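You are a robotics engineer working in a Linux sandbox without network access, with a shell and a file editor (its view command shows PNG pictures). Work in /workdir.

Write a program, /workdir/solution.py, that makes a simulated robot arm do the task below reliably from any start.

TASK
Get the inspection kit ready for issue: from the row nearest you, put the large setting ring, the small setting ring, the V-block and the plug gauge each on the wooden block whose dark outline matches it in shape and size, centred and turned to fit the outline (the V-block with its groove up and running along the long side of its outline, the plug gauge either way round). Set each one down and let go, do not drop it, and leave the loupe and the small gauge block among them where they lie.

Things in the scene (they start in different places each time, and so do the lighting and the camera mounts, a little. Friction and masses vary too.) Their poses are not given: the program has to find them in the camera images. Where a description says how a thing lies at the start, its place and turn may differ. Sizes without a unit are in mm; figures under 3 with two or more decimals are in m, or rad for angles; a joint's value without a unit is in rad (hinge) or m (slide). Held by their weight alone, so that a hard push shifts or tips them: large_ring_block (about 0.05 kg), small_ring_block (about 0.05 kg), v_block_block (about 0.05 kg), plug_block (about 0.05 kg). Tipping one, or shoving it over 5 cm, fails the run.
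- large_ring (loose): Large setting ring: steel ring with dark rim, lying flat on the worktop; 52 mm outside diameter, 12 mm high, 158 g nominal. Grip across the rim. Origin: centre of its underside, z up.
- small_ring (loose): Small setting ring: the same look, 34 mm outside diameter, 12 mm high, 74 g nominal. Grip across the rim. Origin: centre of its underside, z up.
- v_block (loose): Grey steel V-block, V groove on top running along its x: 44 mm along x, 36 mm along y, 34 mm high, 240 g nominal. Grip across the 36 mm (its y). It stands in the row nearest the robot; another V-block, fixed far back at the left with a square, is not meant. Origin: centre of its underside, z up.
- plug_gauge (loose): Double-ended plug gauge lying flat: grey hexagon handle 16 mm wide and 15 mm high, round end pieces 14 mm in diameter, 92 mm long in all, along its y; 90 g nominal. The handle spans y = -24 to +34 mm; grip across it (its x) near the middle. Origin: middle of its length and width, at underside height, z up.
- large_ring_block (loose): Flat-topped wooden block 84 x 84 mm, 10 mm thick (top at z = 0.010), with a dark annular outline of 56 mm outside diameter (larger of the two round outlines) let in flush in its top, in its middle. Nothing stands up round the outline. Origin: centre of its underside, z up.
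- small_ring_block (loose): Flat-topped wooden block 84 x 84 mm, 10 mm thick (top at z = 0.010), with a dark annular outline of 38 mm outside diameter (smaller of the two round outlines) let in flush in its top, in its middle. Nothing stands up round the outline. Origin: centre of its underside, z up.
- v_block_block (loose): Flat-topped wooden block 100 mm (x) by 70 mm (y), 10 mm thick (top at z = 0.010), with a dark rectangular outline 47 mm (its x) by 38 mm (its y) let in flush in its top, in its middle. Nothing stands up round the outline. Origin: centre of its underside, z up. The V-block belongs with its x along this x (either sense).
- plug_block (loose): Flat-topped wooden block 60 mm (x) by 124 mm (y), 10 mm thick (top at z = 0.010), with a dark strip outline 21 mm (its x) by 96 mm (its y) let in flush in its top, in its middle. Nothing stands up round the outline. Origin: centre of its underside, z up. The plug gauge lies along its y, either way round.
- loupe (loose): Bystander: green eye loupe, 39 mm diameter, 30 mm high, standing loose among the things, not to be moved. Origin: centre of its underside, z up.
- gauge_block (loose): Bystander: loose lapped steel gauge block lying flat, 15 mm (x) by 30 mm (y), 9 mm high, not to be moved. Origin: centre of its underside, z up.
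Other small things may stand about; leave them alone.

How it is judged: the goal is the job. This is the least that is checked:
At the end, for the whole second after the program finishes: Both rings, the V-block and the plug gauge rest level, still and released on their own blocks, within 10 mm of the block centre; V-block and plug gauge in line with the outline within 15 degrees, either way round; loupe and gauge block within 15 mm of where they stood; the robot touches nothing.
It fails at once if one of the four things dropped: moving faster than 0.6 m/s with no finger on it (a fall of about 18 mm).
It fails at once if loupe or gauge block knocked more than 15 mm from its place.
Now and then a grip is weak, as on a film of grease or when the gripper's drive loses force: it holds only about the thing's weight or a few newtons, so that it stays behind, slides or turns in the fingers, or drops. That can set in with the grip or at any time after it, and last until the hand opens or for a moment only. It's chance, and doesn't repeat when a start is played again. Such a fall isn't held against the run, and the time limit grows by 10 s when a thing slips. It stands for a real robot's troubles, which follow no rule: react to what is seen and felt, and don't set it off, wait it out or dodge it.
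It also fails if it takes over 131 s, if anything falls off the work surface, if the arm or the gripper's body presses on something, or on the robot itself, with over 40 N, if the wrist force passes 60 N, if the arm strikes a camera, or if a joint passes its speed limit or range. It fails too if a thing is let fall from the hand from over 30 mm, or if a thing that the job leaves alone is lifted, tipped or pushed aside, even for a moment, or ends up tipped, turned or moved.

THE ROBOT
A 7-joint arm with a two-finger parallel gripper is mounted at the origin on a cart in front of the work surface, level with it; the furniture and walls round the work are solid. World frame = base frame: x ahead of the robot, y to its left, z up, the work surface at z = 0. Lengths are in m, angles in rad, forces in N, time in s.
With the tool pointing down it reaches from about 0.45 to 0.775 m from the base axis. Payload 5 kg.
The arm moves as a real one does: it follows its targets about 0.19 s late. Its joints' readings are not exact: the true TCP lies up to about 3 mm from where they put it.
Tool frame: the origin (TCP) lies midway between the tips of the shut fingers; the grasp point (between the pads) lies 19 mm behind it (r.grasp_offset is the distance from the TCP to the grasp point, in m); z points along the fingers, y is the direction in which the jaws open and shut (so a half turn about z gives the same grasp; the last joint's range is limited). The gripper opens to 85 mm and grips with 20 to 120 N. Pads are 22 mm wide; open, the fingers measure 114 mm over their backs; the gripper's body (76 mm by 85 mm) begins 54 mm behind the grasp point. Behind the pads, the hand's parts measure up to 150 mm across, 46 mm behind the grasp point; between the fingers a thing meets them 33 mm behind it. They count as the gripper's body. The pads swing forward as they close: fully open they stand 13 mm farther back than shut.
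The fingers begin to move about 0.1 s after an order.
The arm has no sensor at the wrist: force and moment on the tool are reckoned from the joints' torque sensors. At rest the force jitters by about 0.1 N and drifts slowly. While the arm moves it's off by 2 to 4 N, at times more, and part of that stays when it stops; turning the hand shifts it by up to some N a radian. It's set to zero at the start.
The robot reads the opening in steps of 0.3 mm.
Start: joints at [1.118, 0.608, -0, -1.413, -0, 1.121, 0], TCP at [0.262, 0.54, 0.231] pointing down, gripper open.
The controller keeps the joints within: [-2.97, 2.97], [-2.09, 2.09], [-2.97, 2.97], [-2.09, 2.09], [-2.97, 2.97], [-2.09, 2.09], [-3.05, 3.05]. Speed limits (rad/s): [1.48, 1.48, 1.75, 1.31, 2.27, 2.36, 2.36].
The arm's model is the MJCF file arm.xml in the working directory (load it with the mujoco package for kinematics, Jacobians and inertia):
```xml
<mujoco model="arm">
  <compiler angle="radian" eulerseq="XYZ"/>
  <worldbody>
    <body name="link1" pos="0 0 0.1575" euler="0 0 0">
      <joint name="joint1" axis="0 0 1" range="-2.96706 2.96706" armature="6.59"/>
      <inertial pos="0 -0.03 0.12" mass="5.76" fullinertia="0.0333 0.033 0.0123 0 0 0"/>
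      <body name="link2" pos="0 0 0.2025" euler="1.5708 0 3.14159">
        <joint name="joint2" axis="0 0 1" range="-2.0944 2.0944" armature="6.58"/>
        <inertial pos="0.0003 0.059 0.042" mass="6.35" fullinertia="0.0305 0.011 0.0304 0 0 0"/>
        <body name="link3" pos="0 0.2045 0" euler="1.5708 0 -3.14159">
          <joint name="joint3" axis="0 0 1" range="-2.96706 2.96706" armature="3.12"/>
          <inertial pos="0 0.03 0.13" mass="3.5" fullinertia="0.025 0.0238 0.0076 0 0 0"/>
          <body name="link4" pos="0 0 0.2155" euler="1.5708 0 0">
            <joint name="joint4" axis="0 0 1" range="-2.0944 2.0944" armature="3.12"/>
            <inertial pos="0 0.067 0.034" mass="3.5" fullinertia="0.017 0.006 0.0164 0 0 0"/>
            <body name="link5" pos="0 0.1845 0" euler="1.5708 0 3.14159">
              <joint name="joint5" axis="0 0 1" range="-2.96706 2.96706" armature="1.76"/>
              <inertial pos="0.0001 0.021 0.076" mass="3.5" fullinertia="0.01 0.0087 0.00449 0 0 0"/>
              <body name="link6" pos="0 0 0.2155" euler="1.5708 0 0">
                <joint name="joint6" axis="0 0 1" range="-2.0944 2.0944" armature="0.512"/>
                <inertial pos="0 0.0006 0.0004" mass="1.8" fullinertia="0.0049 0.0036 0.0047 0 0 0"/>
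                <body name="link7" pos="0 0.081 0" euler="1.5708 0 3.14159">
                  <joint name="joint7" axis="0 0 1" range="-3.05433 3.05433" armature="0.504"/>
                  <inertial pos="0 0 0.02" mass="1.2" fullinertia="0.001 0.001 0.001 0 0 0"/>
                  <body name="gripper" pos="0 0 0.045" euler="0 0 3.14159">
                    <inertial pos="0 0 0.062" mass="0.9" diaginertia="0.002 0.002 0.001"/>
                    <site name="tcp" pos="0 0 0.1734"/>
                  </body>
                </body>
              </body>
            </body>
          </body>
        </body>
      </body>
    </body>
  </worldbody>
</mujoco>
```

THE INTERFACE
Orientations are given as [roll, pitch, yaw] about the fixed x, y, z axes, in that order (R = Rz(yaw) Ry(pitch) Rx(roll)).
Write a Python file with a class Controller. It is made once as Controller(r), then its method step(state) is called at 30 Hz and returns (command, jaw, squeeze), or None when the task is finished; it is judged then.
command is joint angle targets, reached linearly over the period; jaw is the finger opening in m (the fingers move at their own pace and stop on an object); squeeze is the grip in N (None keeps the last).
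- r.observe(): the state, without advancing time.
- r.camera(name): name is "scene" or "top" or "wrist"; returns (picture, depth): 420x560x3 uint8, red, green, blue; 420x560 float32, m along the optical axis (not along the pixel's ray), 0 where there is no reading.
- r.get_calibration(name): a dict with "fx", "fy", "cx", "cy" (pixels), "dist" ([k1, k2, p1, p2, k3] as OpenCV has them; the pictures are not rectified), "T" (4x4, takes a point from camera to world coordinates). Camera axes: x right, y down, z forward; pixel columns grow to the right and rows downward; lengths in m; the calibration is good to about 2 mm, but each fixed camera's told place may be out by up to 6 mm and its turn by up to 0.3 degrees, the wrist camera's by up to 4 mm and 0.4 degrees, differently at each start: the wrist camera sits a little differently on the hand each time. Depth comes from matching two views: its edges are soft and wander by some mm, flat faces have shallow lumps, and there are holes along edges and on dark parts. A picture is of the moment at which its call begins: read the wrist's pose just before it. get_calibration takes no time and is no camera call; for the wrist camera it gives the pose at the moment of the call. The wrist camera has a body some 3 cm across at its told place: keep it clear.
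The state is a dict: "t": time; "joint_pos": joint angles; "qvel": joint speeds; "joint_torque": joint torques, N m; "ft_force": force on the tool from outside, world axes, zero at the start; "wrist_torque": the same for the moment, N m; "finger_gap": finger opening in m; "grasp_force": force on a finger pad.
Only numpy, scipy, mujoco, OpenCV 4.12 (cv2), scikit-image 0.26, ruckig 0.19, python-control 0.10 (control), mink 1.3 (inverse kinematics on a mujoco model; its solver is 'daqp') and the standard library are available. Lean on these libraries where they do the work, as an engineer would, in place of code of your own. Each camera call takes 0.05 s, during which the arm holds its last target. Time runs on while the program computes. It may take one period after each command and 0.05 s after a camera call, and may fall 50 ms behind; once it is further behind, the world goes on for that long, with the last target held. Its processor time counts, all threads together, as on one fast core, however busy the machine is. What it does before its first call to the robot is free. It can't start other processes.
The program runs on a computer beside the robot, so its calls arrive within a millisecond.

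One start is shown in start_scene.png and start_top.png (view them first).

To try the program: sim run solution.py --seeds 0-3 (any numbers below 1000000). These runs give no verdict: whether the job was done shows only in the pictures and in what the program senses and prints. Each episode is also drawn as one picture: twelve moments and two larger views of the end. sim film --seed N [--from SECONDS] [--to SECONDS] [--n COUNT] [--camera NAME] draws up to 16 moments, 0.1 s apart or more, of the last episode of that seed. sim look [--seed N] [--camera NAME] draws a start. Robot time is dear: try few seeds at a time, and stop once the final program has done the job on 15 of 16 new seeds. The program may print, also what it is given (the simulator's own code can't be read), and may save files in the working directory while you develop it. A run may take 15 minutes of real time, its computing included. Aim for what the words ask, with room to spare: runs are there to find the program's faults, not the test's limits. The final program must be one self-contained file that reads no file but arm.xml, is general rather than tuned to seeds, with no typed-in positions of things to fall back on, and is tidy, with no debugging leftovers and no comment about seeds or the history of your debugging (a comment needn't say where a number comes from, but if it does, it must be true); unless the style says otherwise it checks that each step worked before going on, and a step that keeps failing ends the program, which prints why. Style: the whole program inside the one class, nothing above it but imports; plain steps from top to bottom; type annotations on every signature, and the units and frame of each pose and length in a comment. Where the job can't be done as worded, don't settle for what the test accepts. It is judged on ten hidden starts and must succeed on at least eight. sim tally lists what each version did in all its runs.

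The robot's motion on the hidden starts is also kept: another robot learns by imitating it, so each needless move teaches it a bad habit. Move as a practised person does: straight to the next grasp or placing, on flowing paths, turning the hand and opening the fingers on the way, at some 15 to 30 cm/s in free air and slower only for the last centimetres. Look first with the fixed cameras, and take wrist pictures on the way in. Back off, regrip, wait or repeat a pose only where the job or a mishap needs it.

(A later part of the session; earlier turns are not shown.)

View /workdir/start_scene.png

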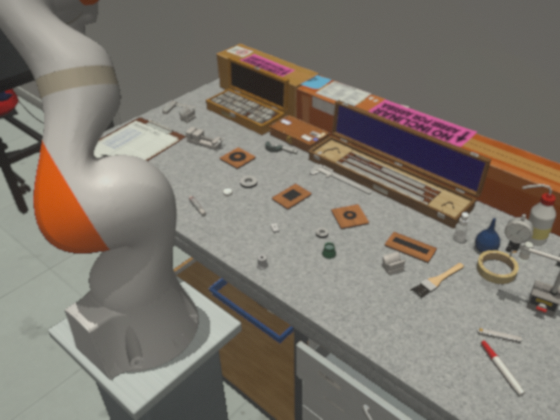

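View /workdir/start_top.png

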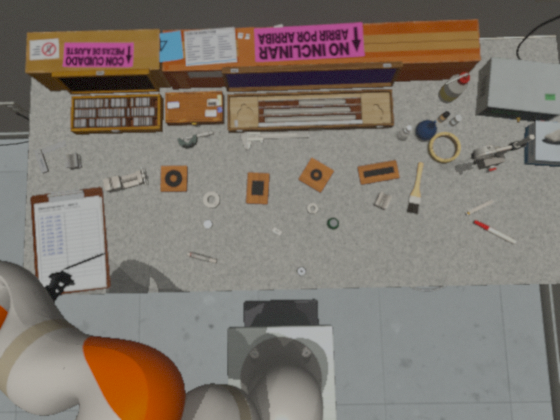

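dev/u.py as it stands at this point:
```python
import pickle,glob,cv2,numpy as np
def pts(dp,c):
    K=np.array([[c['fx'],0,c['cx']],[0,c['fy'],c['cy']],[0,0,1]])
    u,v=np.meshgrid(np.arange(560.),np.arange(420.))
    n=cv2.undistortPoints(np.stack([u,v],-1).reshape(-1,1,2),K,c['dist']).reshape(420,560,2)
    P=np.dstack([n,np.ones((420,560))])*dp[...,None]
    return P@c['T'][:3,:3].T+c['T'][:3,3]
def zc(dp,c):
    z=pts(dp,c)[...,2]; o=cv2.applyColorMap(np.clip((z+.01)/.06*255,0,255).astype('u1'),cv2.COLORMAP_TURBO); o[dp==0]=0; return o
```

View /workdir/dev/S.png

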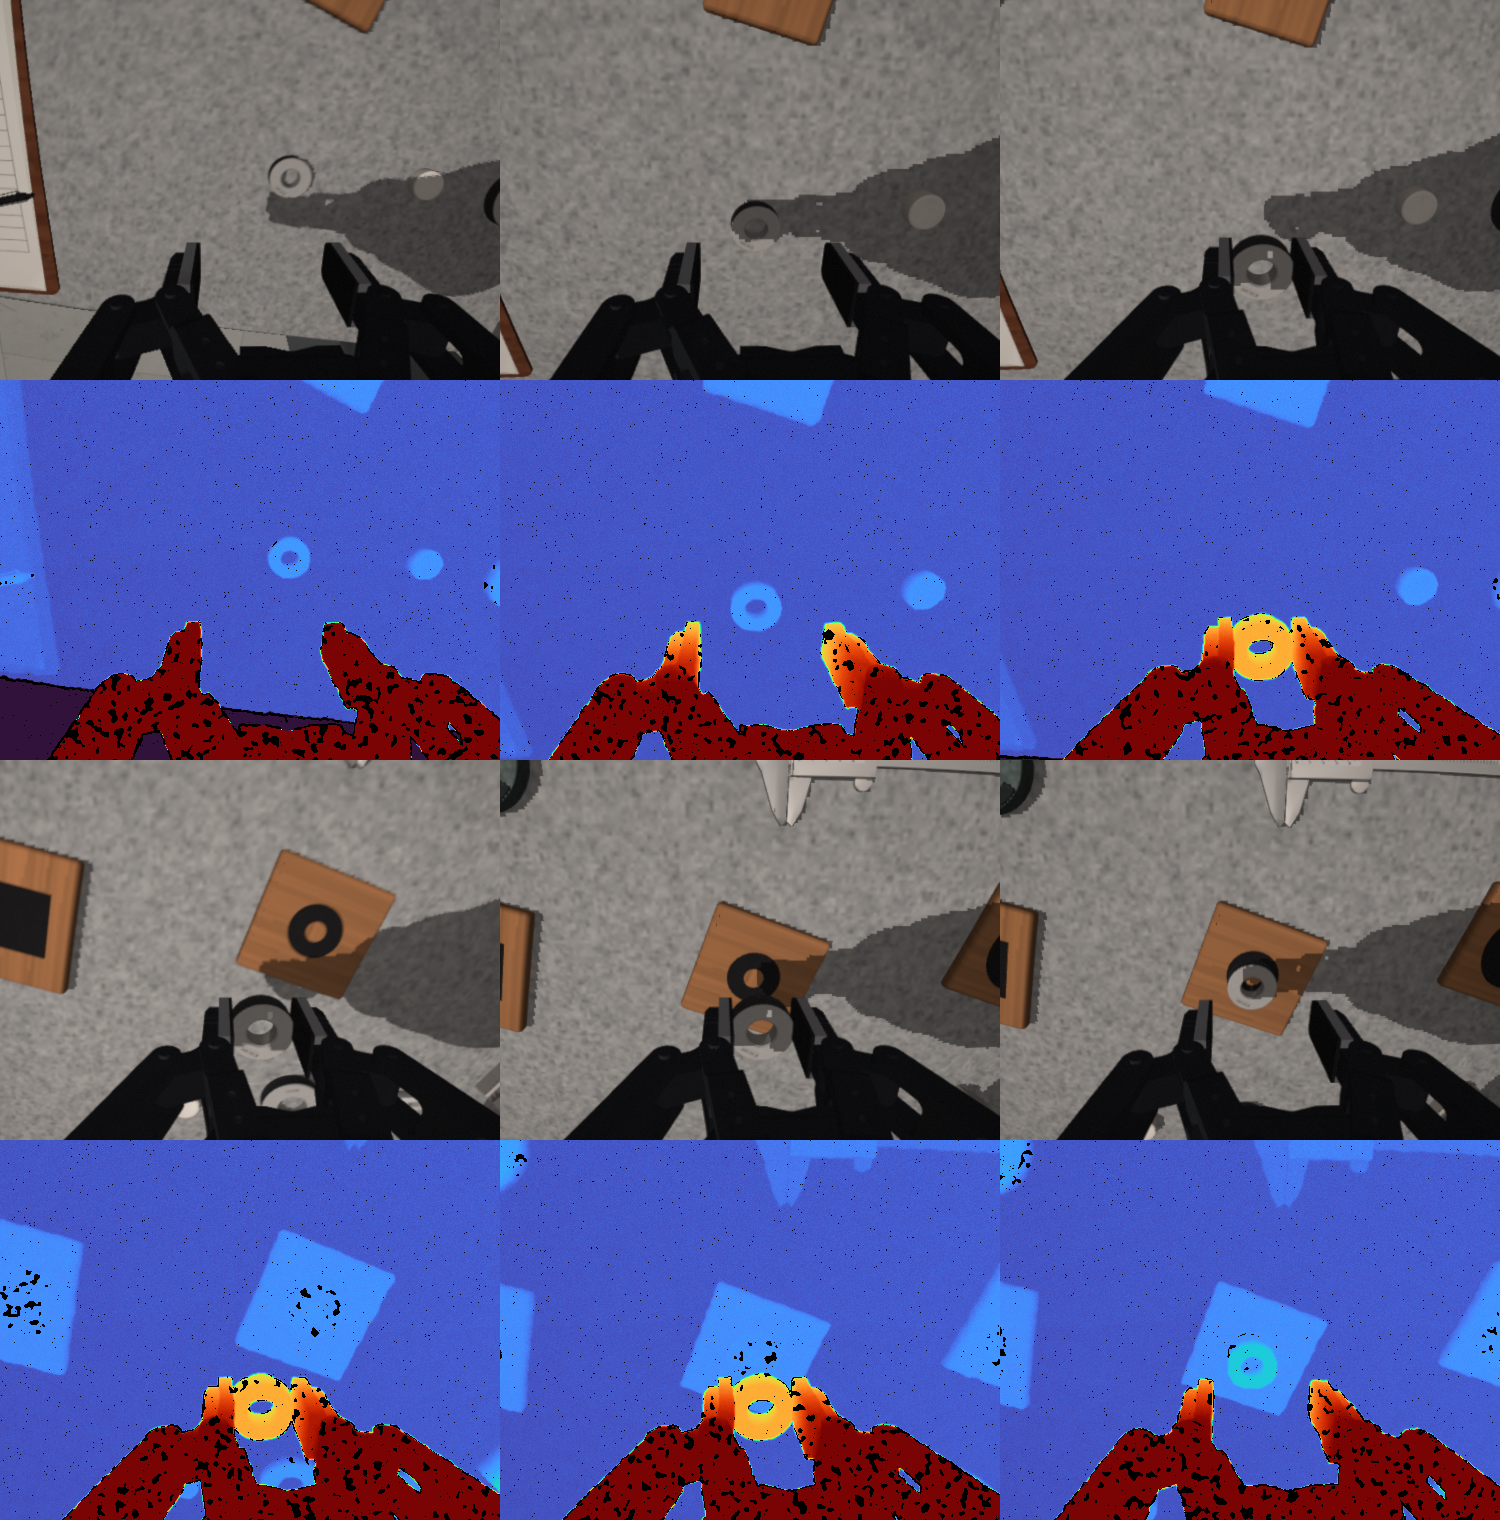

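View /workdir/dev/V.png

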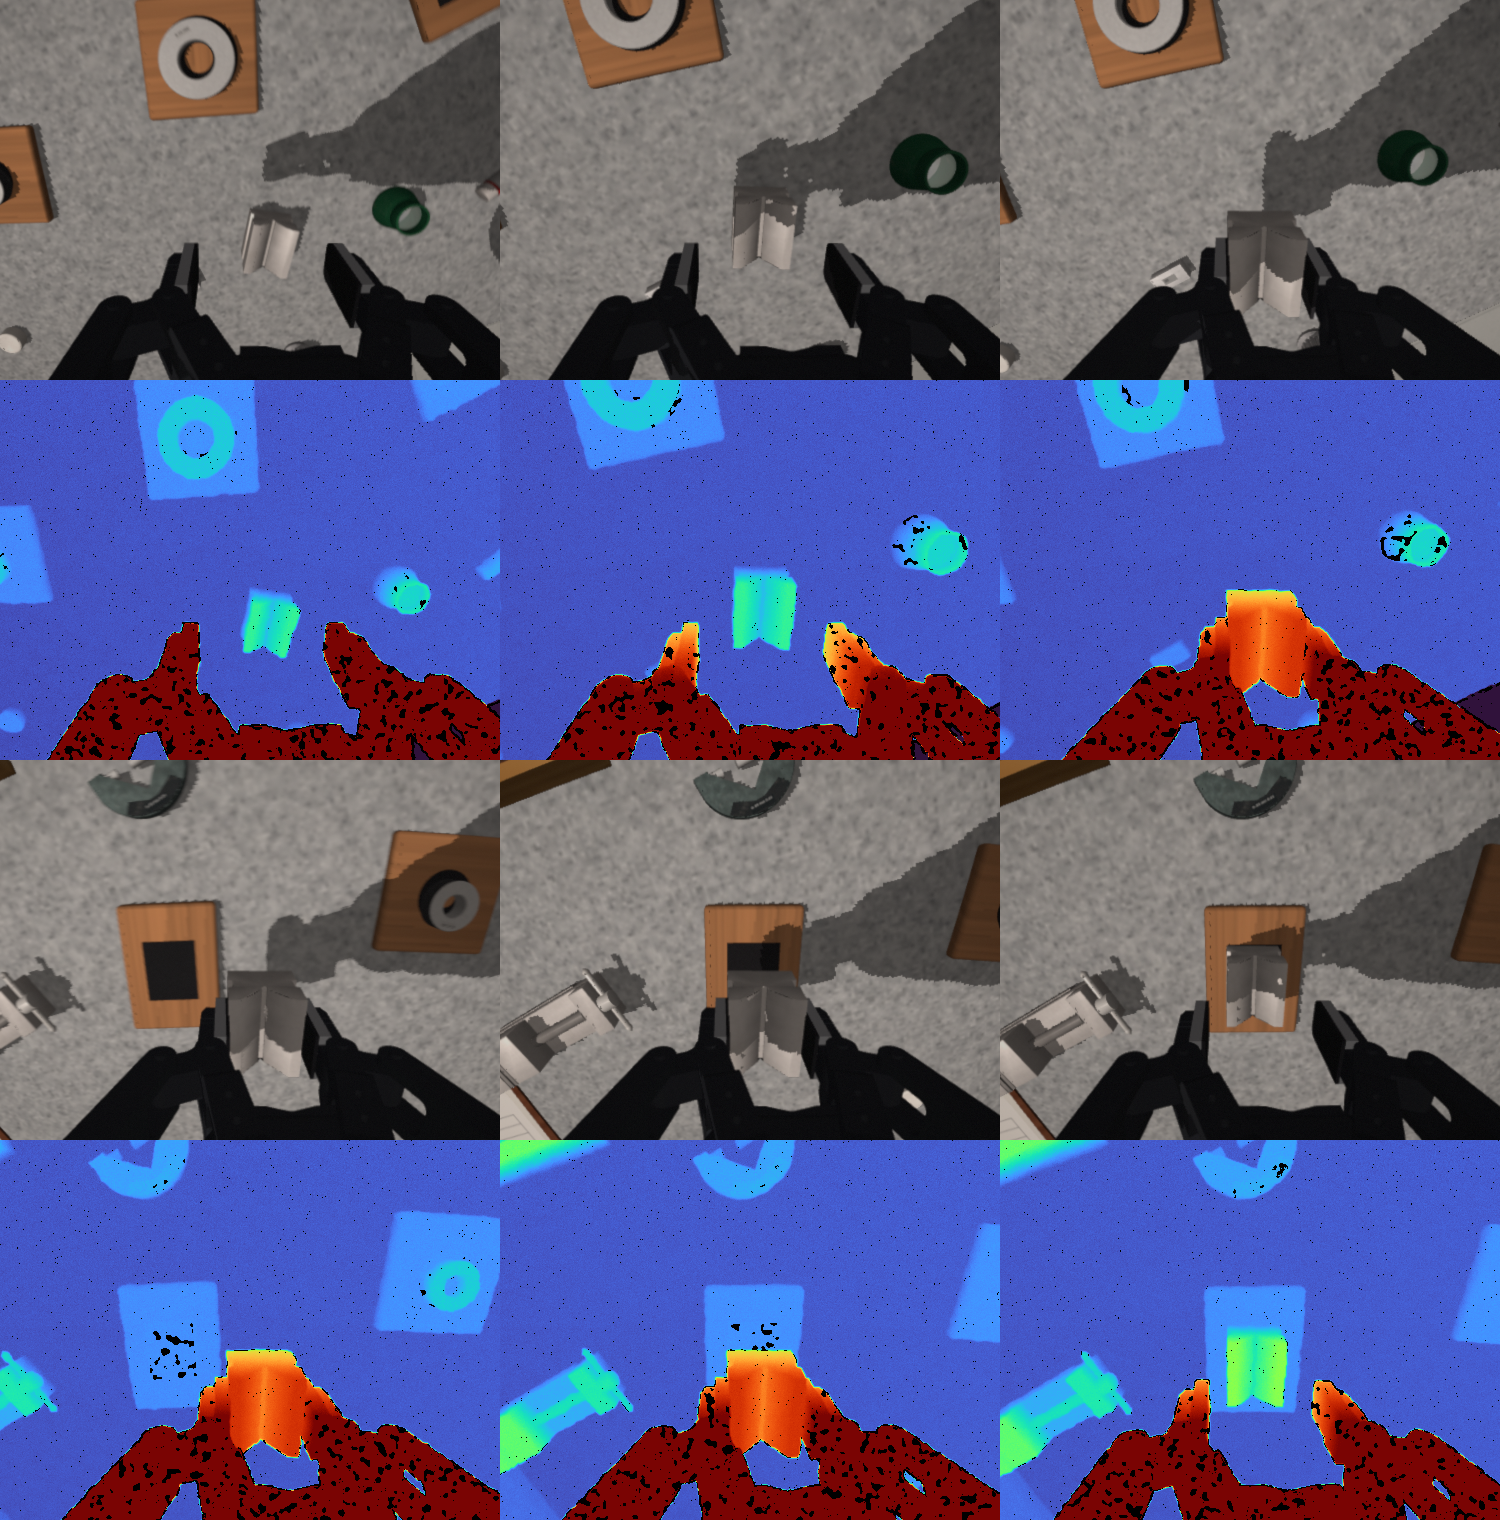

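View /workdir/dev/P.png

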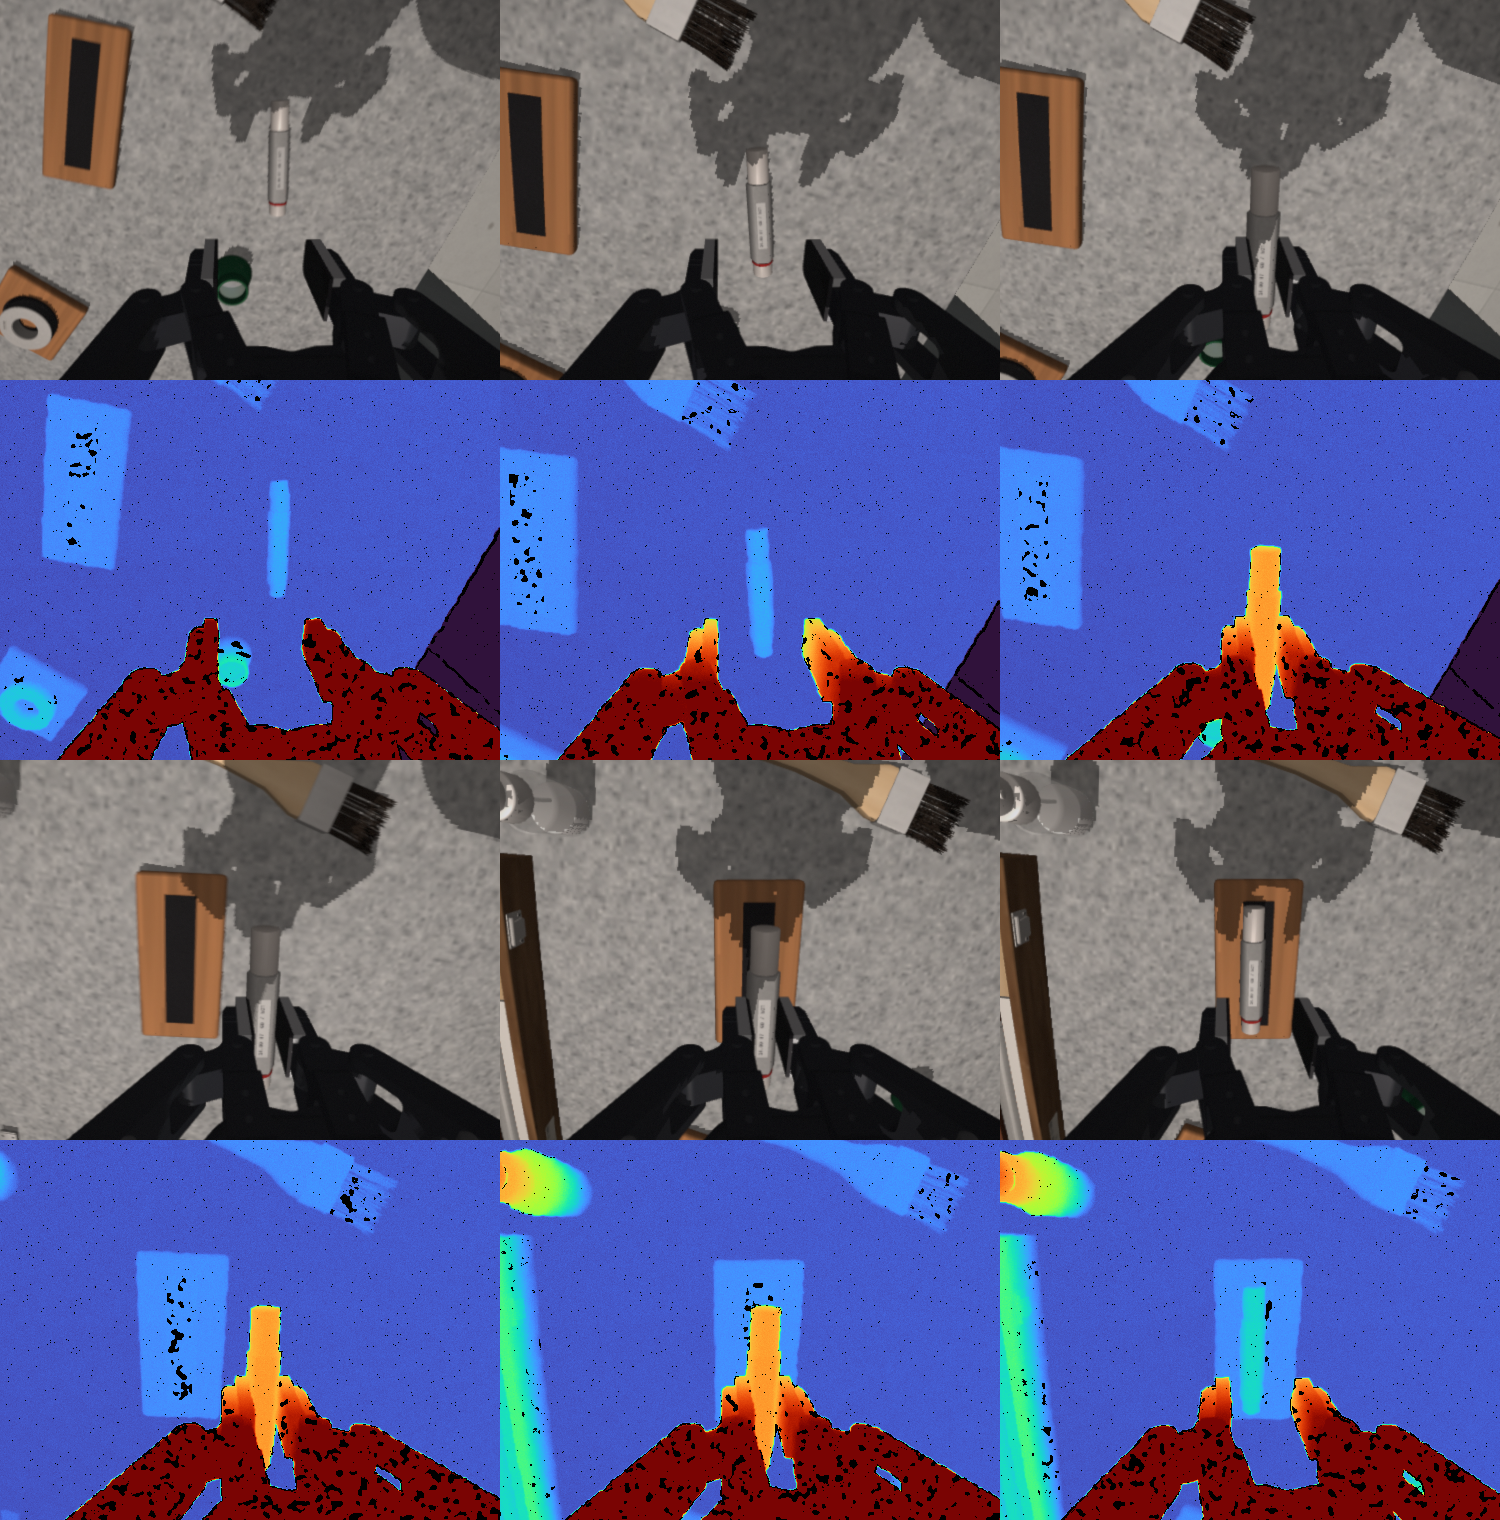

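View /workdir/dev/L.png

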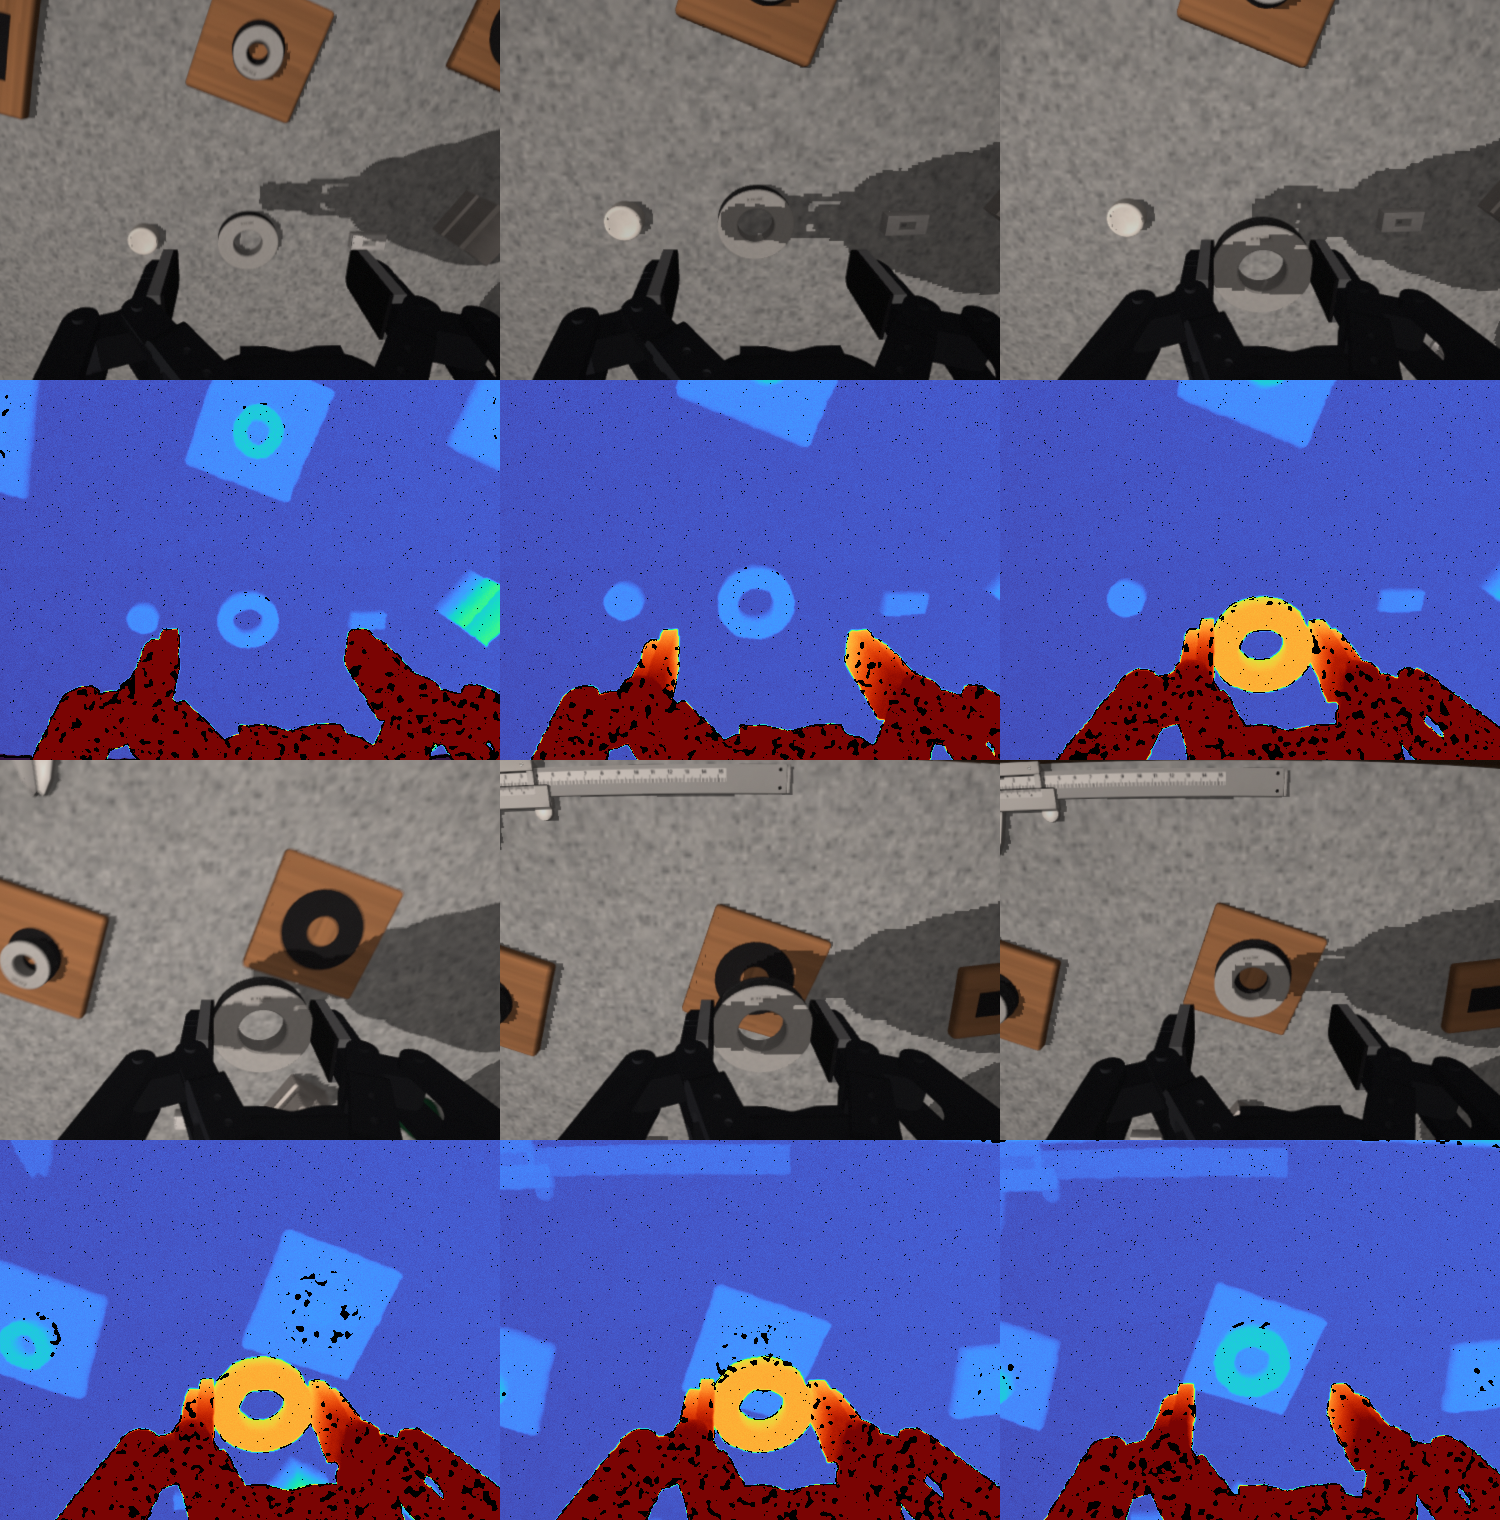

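```bash
cd /workdir; cat > dev/v3.py <<'E'
from u import *
log,pics=pickle.load(open(sorted(glob.glob('dev/w_*.pkl'))[-1],'rb'))
out=[]
for n in 'LSVP':
  row=[]
  for p in pics[1:]:
    if p[0] in (n+'_held',n+'_low'):
        P=pts(p[1][1],p[2])[p[1][1]>0]; t,R=p[3]; 
        print(p[0],'table',np.median(P[abs(P[:,2])<.007,2]),t[2],p[4]['finger_gap'])
        Q=(P-t)@R*[1,-1,-1]
        if 'low' in p[0]: Q[:,2]=P[:,2]-.005
        for a,b in((0,1),(1,0)):
            im=np.zeros((300,440,3),'u1'); im[::40]=60; im[:,20::40]=60
            q=Q[(abs(Q[:,b])<.004)]
            for u,v in zip(220+q[:,a]*4000,220-q[:,2]*4000):
                if 0<=u<440 and 0<=v<300: im[int(v),int(u)]=255
            row.append(im)
  out.append(np.hstack(row))
cv2.imwrite('dev/a.png',np.vstack(out))
for i,l in enumerate(log):
    if i and l['tag']!=log[i-1]['tag'] and l['tag'] in('lift','stop'): print(l['tag'],l['tcp'],l['ft_force'],l['finger_gap'])
E
python dev/v3.py
```

View /workdir/dev/a.png

```text
L_low table 0.0012610852210968165 0.055178920843061446 0.08487
L_held table 0.0012430791262895147 0.06075096702378516 0.050025
S_low table 0.0016430610300020576 0.05519892333473081 0.06416999999999999
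S_held table 0.001651730575891297 0.06373773503940827 0.03174
V_low table 0.0013034853508210598 0.05518951245595369 0.065895
V_held table 0.001286043376551832 0.07270687385076594 0.03519
P_low table 0.0015912546497971747 0.055196745263558666 0.045884999999999995
P_held table 0.0015768487914975815 0.06373215981640304 0.01449
lift [0.44203872 0.32204405 0.00424248] [-4.041384   -2.71004409 12.67795663] 0.032084999999999995
stop [0.60332191 0.10724141 0.01442941] [-4.42276462 -3.39382652 15.71008825] 0.03174
lift [0.45001785 0.11202813 0.00126674] [-5.91358105 -2.61492736 21.51616253] 0.05037
stop [ 0.61954077 -0.08977494  0.01200812] [-4.56752405 -1.67727691 11.01502444] 0.050025
lift [ 0.46608547 -0.08404537  0.01317843] [-3.26479287 -1.50792972 11.60692797] 0.03519
stop [0.6116768  0.30779413 0.023933  ] [-4.85509411 -2.98195601 11.87681187] 0.03519
lift [ 0.4460258  -0.31405309  0.00416295] [-5.23368762  0.23426313  9.04283749] 0.01449
stop [ 0.60240755 -0.30602418  0.01469345] [-3.23141609  0.94110258  7.05568611] 0.01449
```

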